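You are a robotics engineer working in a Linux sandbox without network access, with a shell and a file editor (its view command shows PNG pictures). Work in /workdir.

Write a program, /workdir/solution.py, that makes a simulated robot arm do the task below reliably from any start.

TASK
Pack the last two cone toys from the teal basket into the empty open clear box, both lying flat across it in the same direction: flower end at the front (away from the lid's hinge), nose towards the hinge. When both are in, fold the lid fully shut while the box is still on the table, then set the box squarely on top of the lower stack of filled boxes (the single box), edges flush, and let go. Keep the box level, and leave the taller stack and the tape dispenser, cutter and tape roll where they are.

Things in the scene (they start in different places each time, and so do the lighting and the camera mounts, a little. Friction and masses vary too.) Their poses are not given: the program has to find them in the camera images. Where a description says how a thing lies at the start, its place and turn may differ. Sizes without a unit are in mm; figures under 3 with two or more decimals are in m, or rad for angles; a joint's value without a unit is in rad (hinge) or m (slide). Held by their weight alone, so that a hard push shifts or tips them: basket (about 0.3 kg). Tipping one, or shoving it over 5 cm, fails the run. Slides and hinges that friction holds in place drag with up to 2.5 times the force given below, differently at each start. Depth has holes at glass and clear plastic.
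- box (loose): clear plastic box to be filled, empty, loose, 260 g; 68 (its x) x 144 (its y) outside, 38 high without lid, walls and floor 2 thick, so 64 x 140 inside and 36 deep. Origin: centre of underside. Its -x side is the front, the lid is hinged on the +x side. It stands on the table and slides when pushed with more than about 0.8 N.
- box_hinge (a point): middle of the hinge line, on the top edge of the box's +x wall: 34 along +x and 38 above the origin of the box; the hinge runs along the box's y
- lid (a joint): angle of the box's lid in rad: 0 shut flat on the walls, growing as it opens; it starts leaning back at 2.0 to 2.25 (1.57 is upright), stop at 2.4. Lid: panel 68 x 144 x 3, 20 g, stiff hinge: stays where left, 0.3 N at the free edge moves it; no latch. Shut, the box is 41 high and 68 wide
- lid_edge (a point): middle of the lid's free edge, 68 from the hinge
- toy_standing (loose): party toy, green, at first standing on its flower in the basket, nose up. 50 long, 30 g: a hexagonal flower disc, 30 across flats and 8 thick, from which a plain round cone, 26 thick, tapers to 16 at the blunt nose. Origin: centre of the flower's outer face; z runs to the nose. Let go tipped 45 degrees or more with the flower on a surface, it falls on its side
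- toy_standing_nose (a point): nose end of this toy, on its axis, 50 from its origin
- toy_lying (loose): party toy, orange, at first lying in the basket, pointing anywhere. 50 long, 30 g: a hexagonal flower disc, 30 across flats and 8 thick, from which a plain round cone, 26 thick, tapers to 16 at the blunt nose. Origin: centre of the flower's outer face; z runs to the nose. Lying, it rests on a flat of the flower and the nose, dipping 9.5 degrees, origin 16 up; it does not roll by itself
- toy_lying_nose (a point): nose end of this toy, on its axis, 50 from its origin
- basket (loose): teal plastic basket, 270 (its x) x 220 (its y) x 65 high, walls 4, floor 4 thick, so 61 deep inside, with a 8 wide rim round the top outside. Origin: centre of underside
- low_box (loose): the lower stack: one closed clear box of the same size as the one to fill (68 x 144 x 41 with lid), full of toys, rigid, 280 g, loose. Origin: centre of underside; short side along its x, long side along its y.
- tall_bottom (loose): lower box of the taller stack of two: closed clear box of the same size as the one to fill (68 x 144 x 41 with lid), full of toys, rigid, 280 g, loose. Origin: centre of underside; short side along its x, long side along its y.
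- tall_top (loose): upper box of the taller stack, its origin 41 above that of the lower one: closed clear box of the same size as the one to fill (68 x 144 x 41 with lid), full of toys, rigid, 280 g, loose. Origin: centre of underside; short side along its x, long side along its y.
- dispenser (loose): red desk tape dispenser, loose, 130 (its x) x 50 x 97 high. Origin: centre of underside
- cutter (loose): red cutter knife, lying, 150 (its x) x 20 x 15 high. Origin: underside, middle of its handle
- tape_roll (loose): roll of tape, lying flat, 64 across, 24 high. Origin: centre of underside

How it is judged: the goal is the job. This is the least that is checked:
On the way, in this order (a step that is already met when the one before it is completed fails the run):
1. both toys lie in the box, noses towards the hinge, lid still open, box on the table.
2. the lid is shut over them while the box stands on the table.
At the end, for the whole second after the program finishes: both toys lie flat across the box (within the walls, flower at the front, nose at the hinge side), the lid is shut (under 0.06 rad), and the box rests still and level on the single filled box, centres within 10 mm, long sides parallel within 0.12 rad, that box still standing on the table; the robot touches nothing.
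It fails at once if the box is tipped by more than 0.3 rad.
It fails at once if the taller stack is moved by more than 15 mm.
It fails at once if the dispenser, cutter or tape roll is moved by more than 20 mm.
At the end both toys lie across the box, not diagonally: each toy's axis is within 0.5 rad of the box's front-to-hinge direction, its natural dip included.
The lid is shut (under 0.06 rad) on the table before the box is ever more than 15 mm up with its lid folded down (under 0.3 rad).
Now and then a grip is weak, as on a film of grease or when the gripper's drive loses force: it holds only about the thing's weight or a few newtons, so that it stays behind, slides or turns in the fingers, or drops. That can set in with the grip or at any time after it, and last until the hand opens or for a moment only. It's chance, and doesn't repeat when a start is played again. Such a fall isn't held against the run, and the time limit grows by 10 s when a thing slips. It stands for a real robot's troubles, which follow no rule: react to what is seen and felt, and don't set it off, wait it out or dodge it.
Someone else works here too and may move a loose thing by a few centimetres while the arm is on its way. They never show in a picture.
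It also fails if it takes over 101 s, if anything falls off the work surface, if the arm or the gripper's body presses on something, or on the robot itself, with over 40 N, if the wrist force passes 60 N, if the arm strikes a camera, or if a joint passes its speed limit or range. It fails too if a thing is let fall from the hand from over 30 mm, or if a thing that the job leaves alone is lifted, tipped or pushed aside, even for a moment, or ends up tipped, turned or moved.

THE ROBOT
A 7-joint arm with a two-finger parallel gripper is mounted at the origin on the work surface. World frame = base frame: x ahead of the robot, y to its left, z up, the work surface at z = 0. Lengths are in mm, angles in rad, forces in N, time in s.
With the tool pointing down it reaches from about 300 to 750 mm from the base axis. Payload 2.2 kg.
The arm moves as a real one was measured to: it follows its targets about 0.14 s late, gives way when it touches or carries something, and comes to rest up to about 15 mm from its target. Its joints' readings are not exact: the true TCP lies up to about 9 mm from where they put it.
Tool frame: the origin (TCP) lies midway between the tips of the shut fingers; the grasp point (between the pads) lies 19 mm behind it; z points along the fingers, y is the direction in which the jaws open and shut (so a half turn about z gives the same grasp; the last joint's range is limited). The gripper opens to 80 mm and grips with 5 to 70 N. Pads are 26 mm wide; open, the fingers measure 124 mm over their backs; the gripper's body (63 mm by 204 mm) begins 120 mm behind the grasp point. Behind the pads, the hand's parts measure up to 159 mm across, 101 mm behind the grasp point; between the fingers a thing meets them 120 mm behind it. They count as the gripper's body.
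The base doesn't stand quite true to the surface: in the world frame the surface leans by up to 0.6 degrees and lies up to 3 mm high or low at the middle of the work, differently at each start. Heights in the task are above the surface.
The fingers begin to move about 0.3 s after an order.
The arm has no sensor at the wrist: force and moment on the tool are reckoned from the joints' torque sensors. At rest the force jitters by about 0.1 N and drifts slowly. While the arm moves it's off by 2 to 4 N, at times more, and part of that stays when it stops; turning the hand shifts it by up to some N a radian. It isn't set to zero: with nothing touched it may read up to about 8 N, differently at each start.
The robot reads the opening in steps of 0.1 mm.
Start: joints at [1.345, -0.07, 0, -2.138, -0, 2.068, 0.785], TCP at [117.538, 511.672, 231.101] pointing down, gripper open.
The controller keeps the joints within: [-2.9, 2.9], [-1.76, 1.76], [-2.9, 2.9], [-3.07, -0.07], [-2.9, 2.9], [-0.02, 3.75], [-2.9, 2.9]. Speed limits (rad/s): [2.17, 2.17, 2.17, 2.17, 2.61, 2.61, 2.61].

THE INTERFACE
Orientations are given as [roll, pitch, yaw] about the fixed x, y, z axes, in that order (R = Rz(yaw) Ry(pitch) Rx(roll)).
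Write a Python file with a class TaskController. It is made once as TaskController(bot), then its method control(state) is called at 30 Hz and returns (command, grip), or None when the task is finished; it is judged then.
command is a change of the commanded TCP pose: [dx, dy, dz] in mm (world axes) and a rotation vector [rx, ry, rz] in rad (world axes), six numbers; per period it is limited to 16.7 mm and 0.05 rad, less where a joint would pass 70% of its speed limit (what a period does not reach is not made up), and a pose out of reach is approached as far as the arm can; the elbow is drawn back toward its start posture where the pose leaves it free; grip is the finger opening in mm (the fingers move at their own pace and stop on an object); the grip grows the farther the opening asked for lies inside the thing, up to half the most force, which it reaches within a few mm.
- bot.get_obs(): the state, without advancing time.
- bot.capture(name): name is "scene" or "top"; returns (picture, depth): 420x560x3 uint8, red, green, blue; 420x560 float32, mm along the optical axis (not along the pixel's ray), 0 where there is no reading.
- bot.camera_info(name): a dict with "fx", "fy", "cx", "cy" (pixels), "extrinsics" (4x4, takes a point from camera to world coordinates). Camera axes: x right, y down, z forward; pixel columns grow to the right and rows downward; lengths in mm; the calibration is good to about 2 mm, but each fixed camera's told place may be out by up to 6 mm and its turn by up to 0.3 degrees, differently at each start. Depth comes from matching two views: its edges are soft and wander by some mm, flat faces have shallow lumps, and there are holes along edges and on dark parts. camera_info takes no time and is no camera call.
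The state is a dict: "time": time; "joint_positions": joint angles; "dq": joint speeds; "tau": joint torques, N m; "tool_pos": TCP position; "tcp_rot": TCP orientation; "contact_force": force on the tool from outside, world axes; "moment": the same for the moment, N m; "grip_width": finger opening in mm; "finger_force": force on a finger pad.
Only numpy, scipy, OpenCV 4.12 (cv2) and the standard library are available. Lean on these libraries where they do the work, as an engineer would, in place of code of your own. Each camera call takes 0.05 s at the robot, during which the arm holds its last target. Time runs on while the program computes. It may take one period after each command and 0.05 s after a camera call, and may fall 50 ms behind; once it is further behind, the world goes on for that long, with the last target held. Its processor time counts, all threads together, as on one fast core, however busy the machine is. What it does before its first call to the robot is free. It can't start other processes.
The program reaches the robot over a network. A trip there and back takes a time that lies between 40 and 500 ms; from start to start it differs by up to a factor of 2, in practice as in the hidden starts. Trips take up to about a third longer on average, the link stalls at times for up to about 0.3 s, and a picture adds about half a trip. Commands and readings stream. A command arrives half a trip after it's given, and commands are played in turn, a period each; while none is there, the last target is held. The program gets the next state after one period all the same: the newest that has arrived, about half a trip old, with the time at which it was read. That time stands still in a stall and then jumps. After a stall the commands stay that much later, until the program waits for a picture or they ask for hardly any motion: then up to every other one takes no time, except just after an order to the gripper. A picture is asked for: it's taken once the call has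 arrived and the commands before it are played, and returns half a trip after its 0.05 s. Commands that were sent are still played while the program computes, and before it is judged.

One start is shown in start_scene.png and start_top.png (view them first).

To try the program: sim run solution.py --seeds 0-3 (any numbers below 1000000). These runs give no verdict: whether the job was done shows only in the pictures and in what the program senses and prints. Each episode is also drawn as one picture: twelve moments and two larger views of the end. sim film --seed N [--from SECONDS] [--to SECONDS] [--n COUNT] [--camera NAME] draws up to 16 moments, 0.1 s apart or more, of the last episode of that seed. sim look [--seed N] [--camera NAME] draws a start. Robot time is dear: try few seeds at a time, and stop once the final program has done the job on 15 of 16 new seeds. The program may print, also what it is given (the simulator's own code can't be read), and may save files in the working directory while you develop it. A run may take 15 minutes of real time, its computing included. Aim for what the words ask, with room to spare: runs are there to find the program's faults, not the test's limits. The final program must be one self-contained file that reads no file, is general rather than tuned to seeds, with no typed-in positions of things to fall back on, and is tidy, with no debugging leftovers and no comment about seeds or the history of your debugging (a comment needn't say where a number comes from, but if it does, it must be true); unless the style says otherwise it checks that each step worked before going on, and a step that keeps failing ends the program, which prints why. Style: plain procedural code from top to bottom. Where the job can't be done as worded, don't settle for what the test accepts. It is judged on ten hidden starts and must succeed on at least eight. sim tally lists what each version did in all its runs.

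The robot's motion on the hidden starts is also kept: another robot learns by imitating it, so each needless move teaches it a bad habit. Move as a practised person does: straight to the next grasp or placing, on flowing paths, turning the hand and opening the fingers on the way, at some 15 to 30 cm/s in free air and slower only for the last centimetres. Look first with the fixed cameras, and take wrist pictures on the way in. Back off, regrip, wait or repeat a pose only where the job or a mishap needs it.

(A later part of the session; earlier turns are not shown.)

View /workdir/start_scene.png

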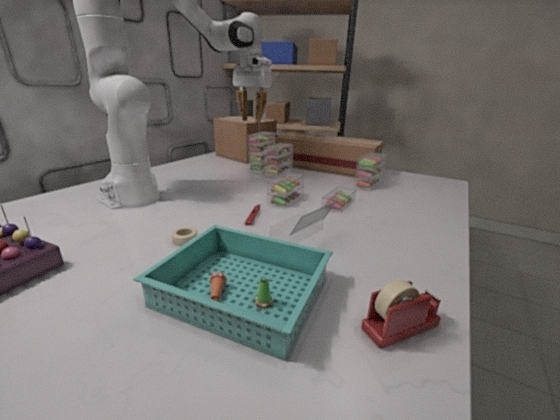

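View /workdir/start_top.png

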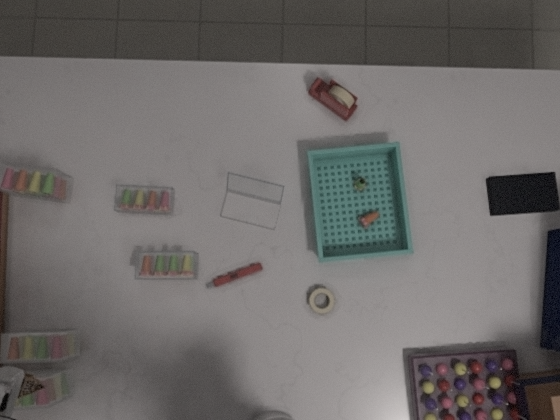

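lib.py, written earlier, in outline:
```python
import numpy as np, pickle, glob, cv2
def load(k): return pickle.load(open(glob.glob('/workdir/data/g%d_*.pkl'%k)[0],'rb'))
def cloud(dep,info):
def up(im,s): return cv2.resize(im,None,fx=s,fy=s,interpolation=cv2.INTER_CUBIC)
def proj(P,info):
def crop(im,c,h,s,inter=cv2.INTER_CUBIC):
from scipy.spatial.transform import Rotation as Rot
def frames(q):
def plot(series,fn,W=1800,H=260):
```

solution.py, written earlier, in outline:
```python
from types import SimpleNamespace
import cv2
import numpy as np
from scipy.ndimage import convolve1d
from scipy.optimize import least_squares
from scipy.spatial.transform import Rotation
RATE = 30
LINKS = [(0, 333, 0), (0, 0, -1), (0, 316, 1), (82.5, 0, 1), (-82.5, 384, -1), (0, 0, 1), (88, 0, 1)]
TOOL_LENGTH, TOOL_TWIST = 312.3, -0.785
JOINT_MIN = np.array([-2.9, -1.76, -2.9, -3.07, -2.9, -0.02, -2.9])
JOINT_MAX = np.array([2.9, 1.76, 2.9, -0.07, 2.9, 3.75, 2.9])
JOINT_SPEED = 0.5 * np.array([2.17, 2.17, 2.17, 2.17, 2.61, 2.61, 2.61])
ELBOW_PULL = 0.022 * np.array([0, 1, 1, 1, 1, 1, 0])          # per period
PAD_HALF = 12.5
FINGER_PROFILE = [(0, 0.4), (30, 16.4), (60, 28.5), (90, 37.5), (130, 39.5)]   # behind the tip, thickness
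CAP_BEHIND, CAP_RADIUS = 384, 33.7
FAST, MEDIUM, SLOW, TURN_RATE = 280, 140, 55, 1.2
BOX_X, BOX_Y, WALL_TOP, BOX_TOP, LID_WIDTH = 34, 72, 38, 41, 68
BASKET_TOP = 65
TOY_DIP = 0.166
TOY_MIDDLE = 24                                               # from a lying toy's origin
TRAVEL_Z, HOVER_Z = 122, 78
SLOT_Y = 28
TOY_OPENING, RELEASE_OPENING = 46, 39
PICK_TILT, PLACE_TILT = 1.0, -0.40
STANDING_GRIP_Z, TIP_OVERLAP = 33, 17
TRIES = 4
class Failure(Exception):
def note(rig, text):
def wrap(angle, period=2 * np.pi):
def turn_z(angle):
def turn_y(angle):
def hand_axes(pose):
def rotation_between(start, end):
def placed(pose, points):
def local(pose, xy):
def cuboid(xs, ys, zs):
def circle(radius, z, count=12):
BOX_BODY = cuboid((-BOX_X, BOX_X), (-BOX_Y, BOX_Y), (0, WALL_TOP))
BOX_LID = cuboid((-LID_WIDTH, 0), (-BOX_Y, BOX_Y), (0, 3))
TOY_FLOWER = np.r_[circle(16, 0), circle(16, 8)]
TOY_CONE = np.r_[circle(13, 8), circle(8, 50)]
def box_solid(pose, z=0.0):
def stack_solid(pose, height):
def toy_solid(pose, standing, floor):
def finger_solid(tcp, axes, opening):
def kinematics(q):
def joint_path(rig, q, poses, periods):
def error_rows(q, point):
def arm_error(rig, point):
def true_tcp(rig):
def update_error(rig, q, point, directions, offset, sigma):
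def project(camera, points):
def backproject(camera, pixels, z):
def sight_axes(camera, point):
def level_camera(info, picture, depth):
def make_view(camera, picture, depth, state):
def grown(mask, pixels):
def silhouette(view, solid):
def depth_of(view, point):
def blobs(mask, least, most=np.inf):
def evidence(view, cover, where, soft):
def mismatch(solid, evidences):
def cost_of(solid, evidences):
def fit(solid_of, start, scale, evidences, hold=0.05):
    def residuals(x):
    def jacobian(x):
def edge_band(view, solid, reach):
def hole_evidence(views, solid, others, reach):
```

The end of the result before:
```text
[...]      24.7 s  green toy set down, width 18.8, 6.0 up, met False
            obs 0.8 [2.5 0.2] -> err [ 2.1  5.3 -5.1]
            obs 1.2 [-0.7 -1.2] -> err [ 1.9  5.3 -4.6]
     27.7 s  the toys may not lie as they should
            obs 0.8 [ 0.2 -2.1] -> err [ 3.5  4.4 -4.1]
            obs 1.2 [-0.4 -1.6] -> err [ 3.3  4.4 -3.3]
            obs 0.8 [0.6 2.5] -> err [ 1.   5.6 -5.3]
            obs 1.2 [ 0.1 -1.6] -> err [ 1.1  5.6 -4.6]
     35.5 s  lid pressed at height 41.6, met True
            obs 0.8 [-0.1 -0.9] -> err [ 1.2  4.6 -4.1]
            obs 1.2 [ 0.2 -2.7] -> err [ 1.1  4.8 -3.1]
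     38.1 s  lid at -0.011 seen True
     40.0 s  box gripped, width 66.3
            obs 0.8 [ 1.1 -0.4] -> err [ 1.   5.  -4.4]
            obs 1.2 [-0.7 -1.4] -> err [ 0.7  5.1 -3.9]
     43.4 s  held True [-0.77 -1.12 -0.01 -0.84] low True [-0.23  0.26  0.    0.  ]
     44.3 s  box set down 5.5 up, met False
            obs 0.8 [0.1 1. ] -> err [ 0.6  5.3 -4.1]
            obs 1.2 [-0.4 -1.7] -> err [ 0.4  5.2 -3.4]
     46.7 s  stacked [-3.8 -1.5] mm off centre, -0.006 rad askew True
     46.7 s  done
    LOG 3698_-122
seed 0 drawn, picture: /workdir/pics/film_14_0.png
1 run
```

```bash
cd /workdir; cat > show.py <<'E'
from lib import *
import solution as S,sys
np.set_printoptions(precision=2,suppress=True,linewidth=170)
L=pickle.load(open('logs/s%s.pkl'%sys.argv[1],'rb'));cams=L['rig']['cameras'];log=L['log']
t=np.array([l[0]['time'] for l in log]);P=np.array([l[0]['tool_pos'] for l in log]);R=np.array([l[1] for l in log]);n=len(L['rig']['sent'])
print('delay',n)
F=np.array([l[0]['contact_force'] for l in log])
er=np.array([S.rotation_between(S.hand_axes(a),Rot.from_euler('xyz',l[0]['tcp_rot']).as_matrix()) for a,l in zip(R[:-n],log[n:])])
plot([(t[n:],(P[n:]-R[:-n,:3]).clip(-15,15)),(t,np.array([l[2][:3] for l in log])),(t,np.c_[P[:,2],R[:,2]].clip(0,140)),(t[n:],er),(t,F),(t,[(l[3],l[0]['grip_width'],l[0]['finger_force']) for l in log]),(t,[l[0]['joint_positions'] for l in log])],'v.png',W=2000)
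ims=[]
for i,(s,r) in enumerate(L['looks'][1:],1):
    r2=L['looks'][i+1][1] if i+1<len(L['looks']) else r
    st=s[1][2];c=st['tool_pos']*[1,1,0]+[0,0,40]
    if c[0]<320: c=np.r_[r2['box'][:2],30]
    o=[]
    for j,h in((0,50),(1,50)):
        cc=S.project(cams[j],c);im=crop(s[j][0][...,::-1],cc,h,200/h);im=np.clip(im*1.35,0,255).astype('u1')
        if len(sys.argv)>2:
          tcp,ax,_,_=S.kinematics(s[j][2]['joint_positions'])
          for p in S.box_solid(r2['box'])+[p for x in r2['toys'] if x.pose is not None for p in S.toy_solid(x.pose,x.standing,x.floor)]+S.finger_solid(tcp+S.error_rows(st['joint_positions'],tcp)@r2['error'],ax,st['grip_width']):
            cv2.polylines(im,[((cv2.convexHull(S.project(cams[j],p))[:,0]-cc+h)*200/h).round().astype('i4')],True,(0,255,0),1)
        o.append(im)
    im=np.vstack(o);cv2.putText(im,'%d: %.1f'%(i,st['time']),(5,20),0,.7,(0,255,255),2);ims.append(im)
while len(ims)%5: ims.append(ims[0]*0)
cv2.imwrite('v2.png',np.vstack([np.hstack(ims[i:i+5]) for i in range(0,len(ims),5)]))
E
python3 show.py 0
```

View /workdir/v.png

View /workdir/v2.png

```text
delay 9
```

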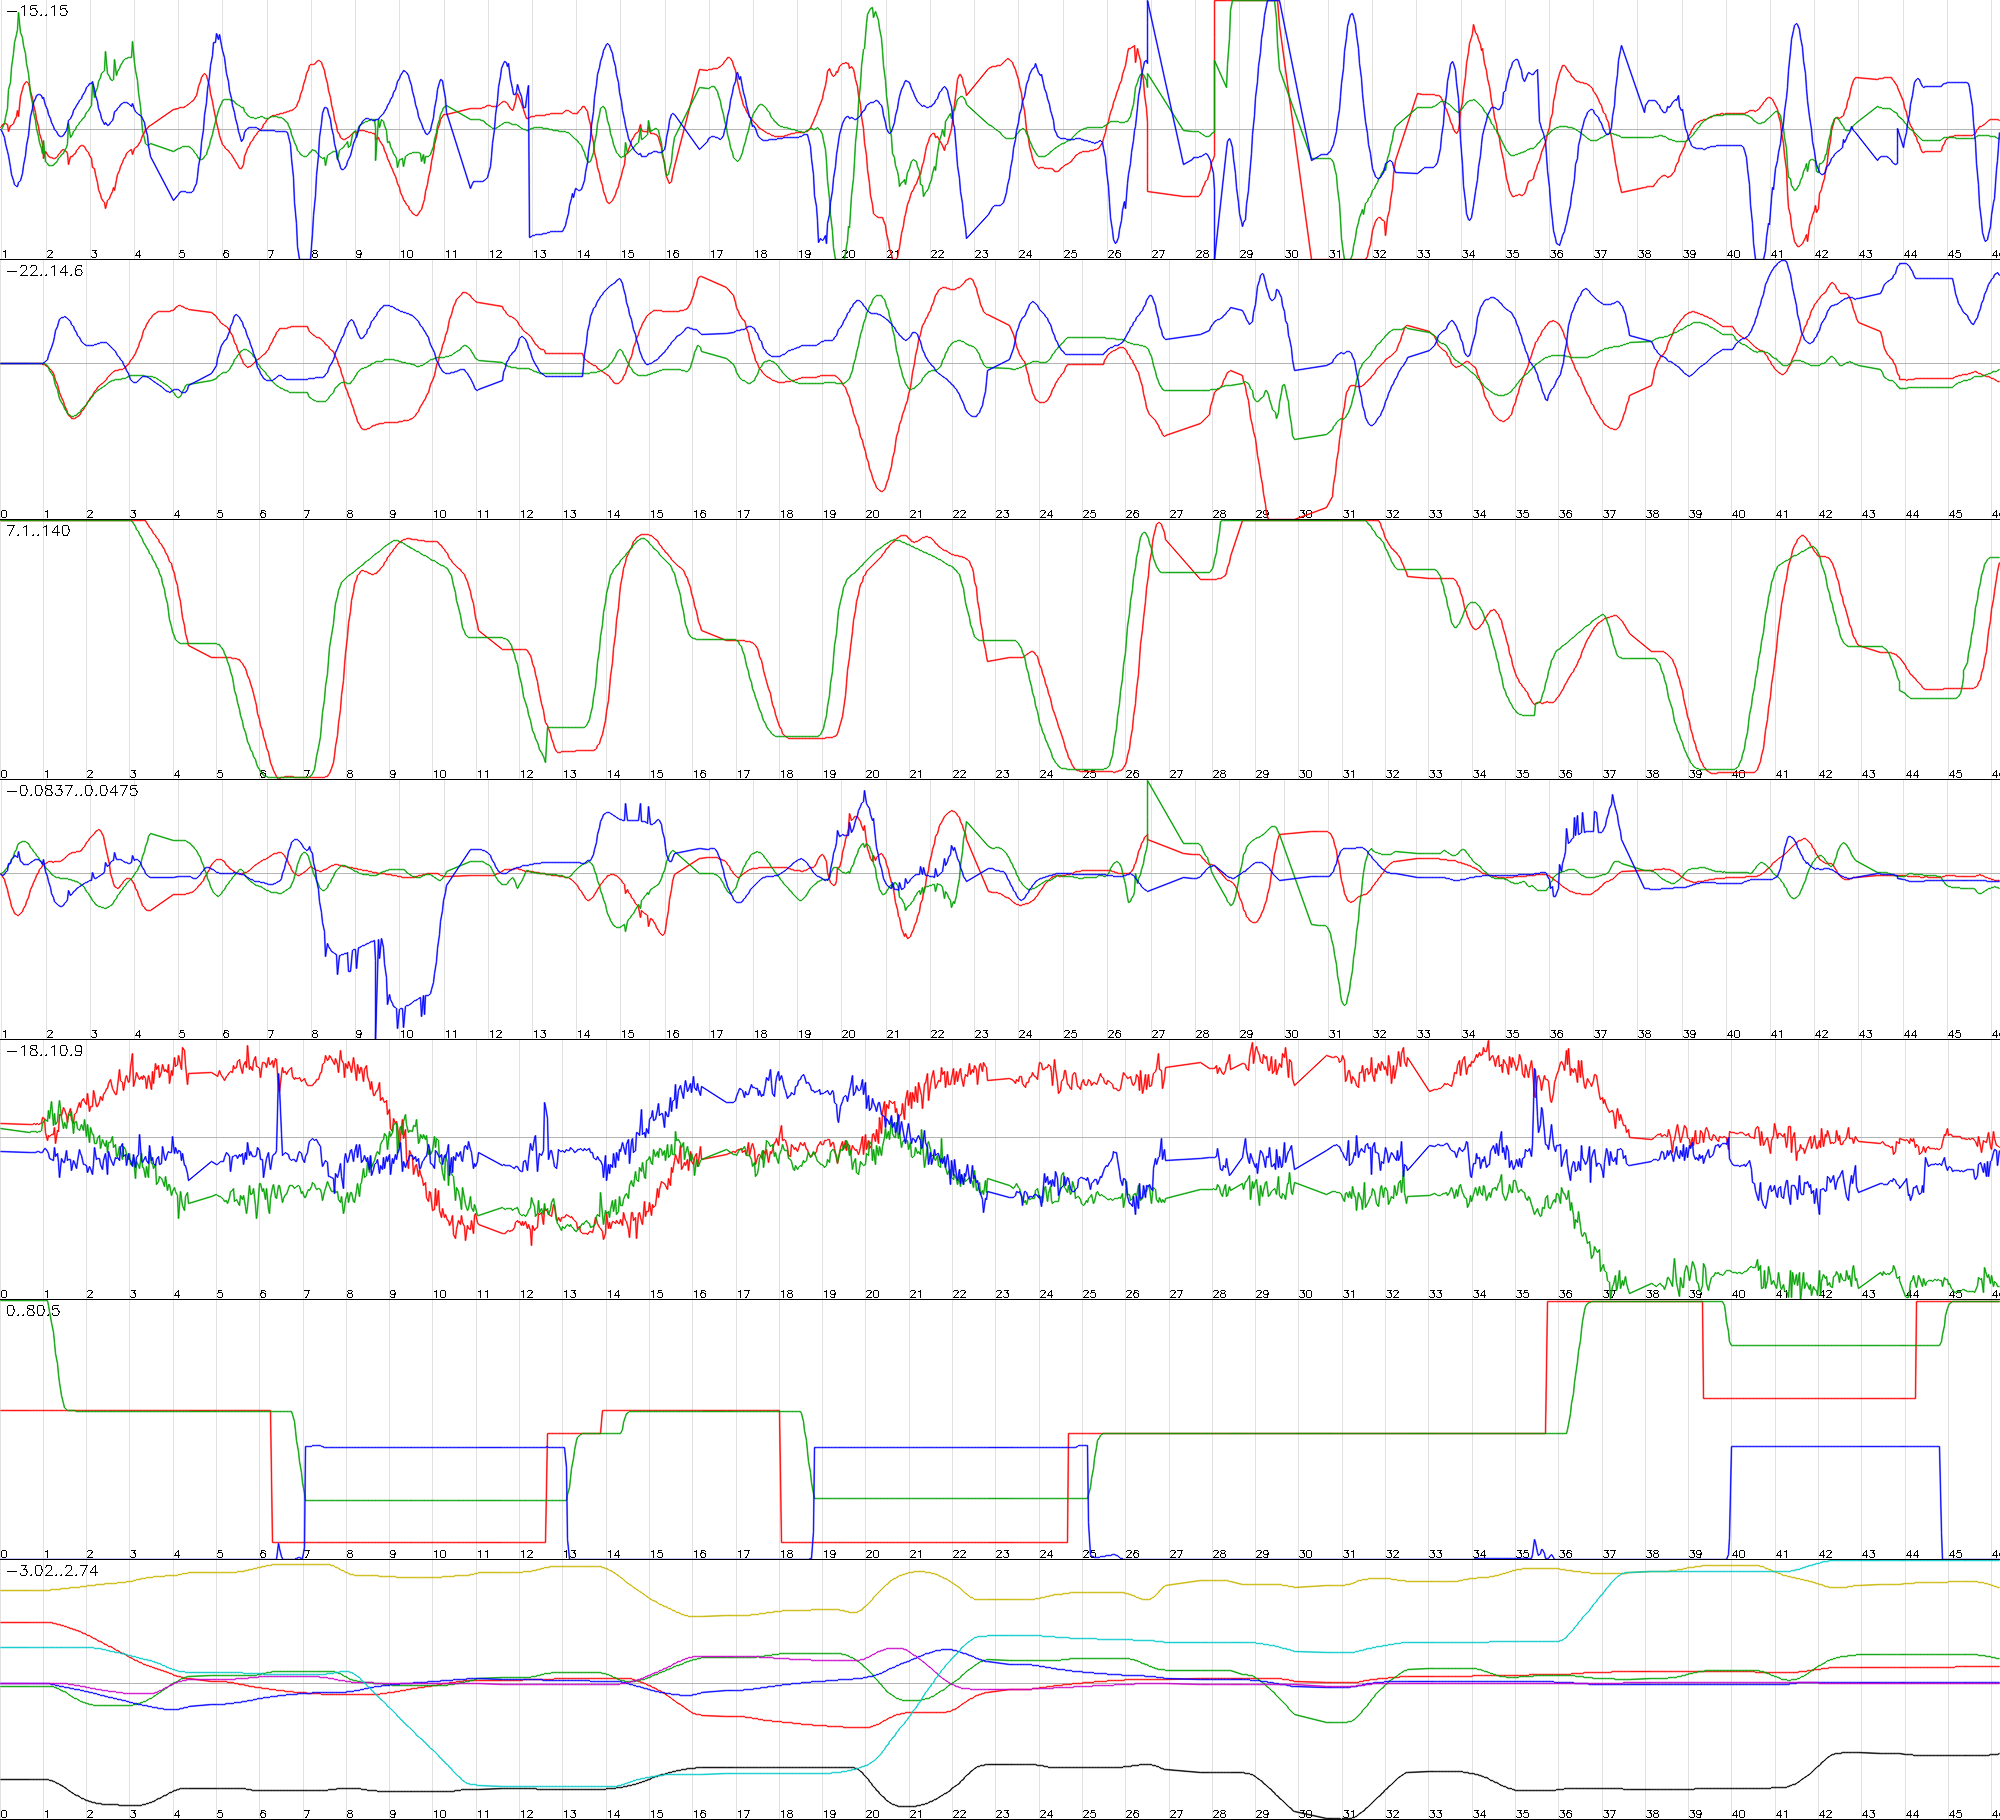

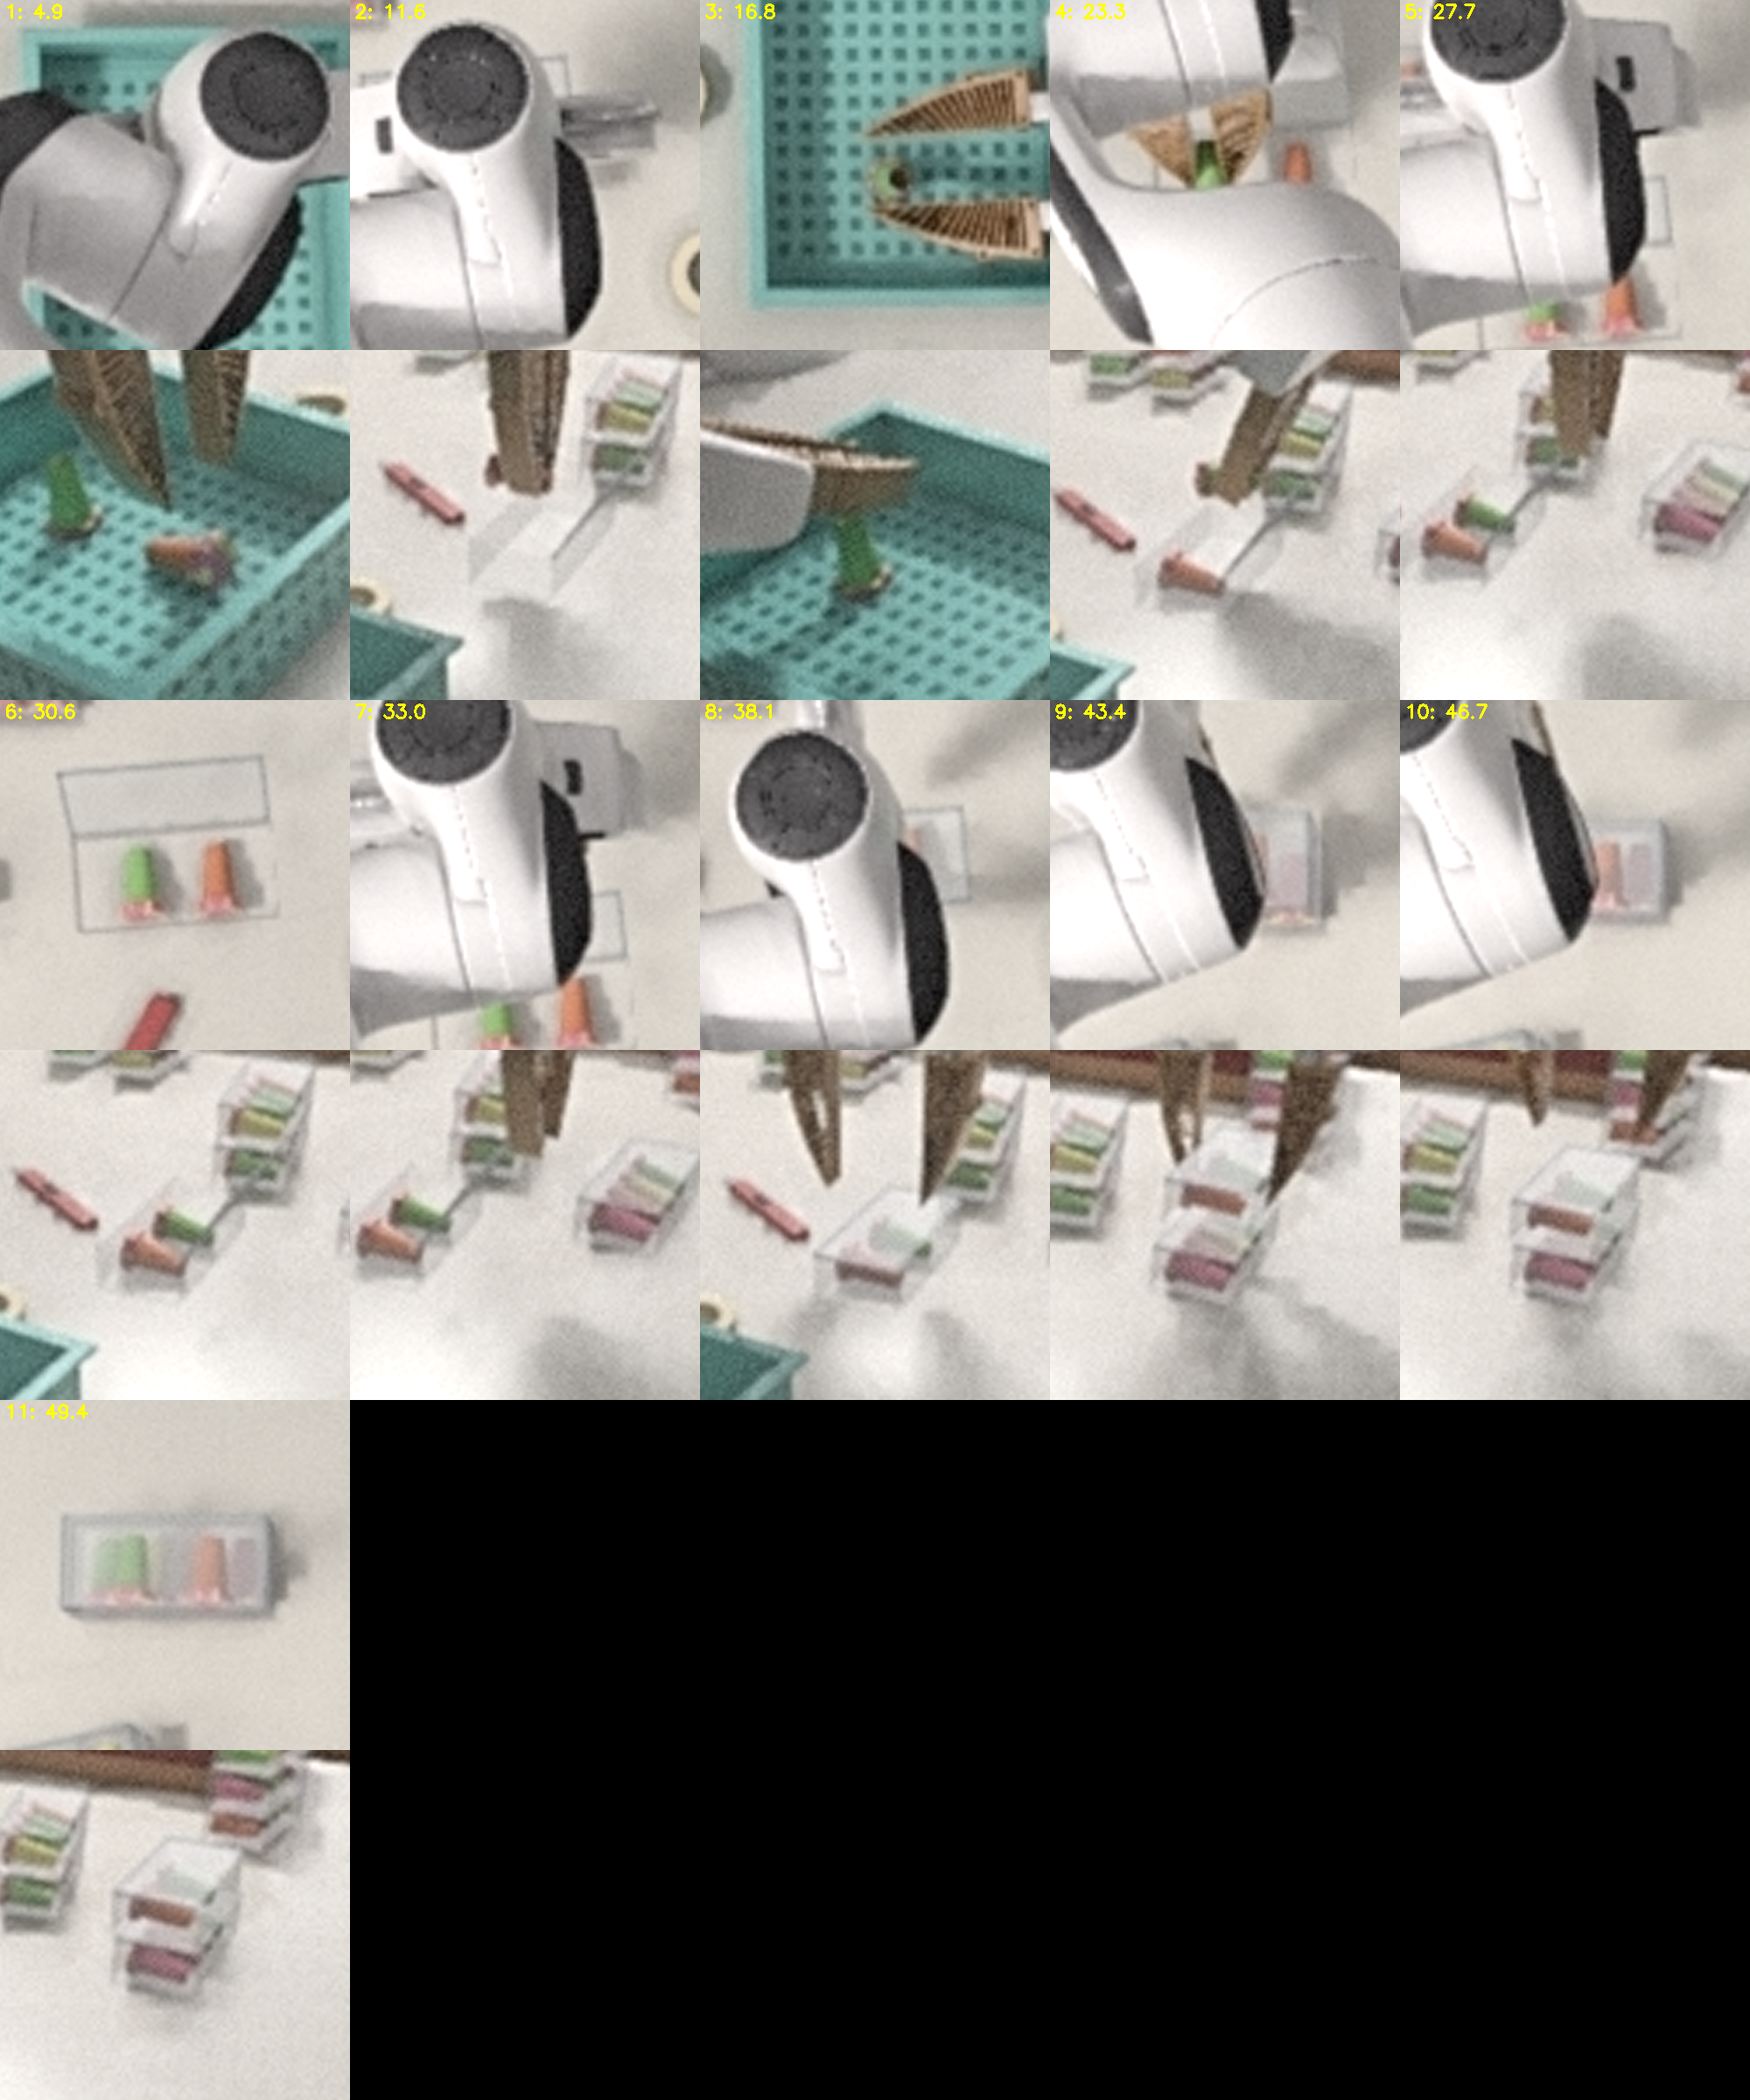

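```bash
cd /workdir; cat > idn.py <<'E'
from lib import *
import solution as S,sys
from scipy.signal import savgol_filter
from scipy.optimize import least_squares
np.set_printoptions(precision=3,suppress=True,linewidth=170)
def getdata(seed):
    L=pickle.load(open('logs/s%s.pkl'%seed,'rb'));log=L['log']
    t=np.array([l[0]['time'] for l in log]);Q=np.array([l[0]['joint_positions'] for l in log]);DQ=np.array([l[0]['dq'] for l in log]);TAU=np.array([l[0]['tau'] for l in log])
    q=Q[0].copy();C=[];W=np.array([0,1,1,1,1,1,0])
    for l in log:
        p=l[1][:3]+l[2][:3];R=Rot.from_rotvec(l[2][3:]).as_matrix()@S.hand_axes(l[1])
        T,J=fkj(q);Ji=np.linalg.pinv(J);q=q+(np.eye(7)-Ji@J)@((Q[0]-q)*W)*.022
        for i in range(2):
            T,J=fkj(q);q=q+np.linalg.pinv(J)@np.r_[p-T[:3,3],Rot.from_matrix(R@T[:3,:3].T).as_rotvec()]
        C.append(q)
    return L,t,Q,DQ,TAU,np.array(C)
if __name__=='__main__':
    L,t,Q,DQ,TAU,C=getdata(0);n=np.arange(len(t))/30
    N=800
    plot([(n[6:N],np.c_[(C[:-6]-Q[6:])[:N-6,j],DQ[6:N,j].clip(-.2,.2)*.1]) for j in range(7)],'v.png',W=2000)
    print(np.diff(t)[95:125])
E
python3 idn.py
```

View /workdir/v.png

```text
[0.033 0.033 0.033 0.025 0.042 0.033 0.033 0.033 0.033 0.033 0.033 0.033 0.033 0.033 0.033 0.033 0.517 0.117 0.033 0.033 0.033 0.025 0.042 0.025 0.042 0.033 0.033 0.033
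 0.033 0.033]
```

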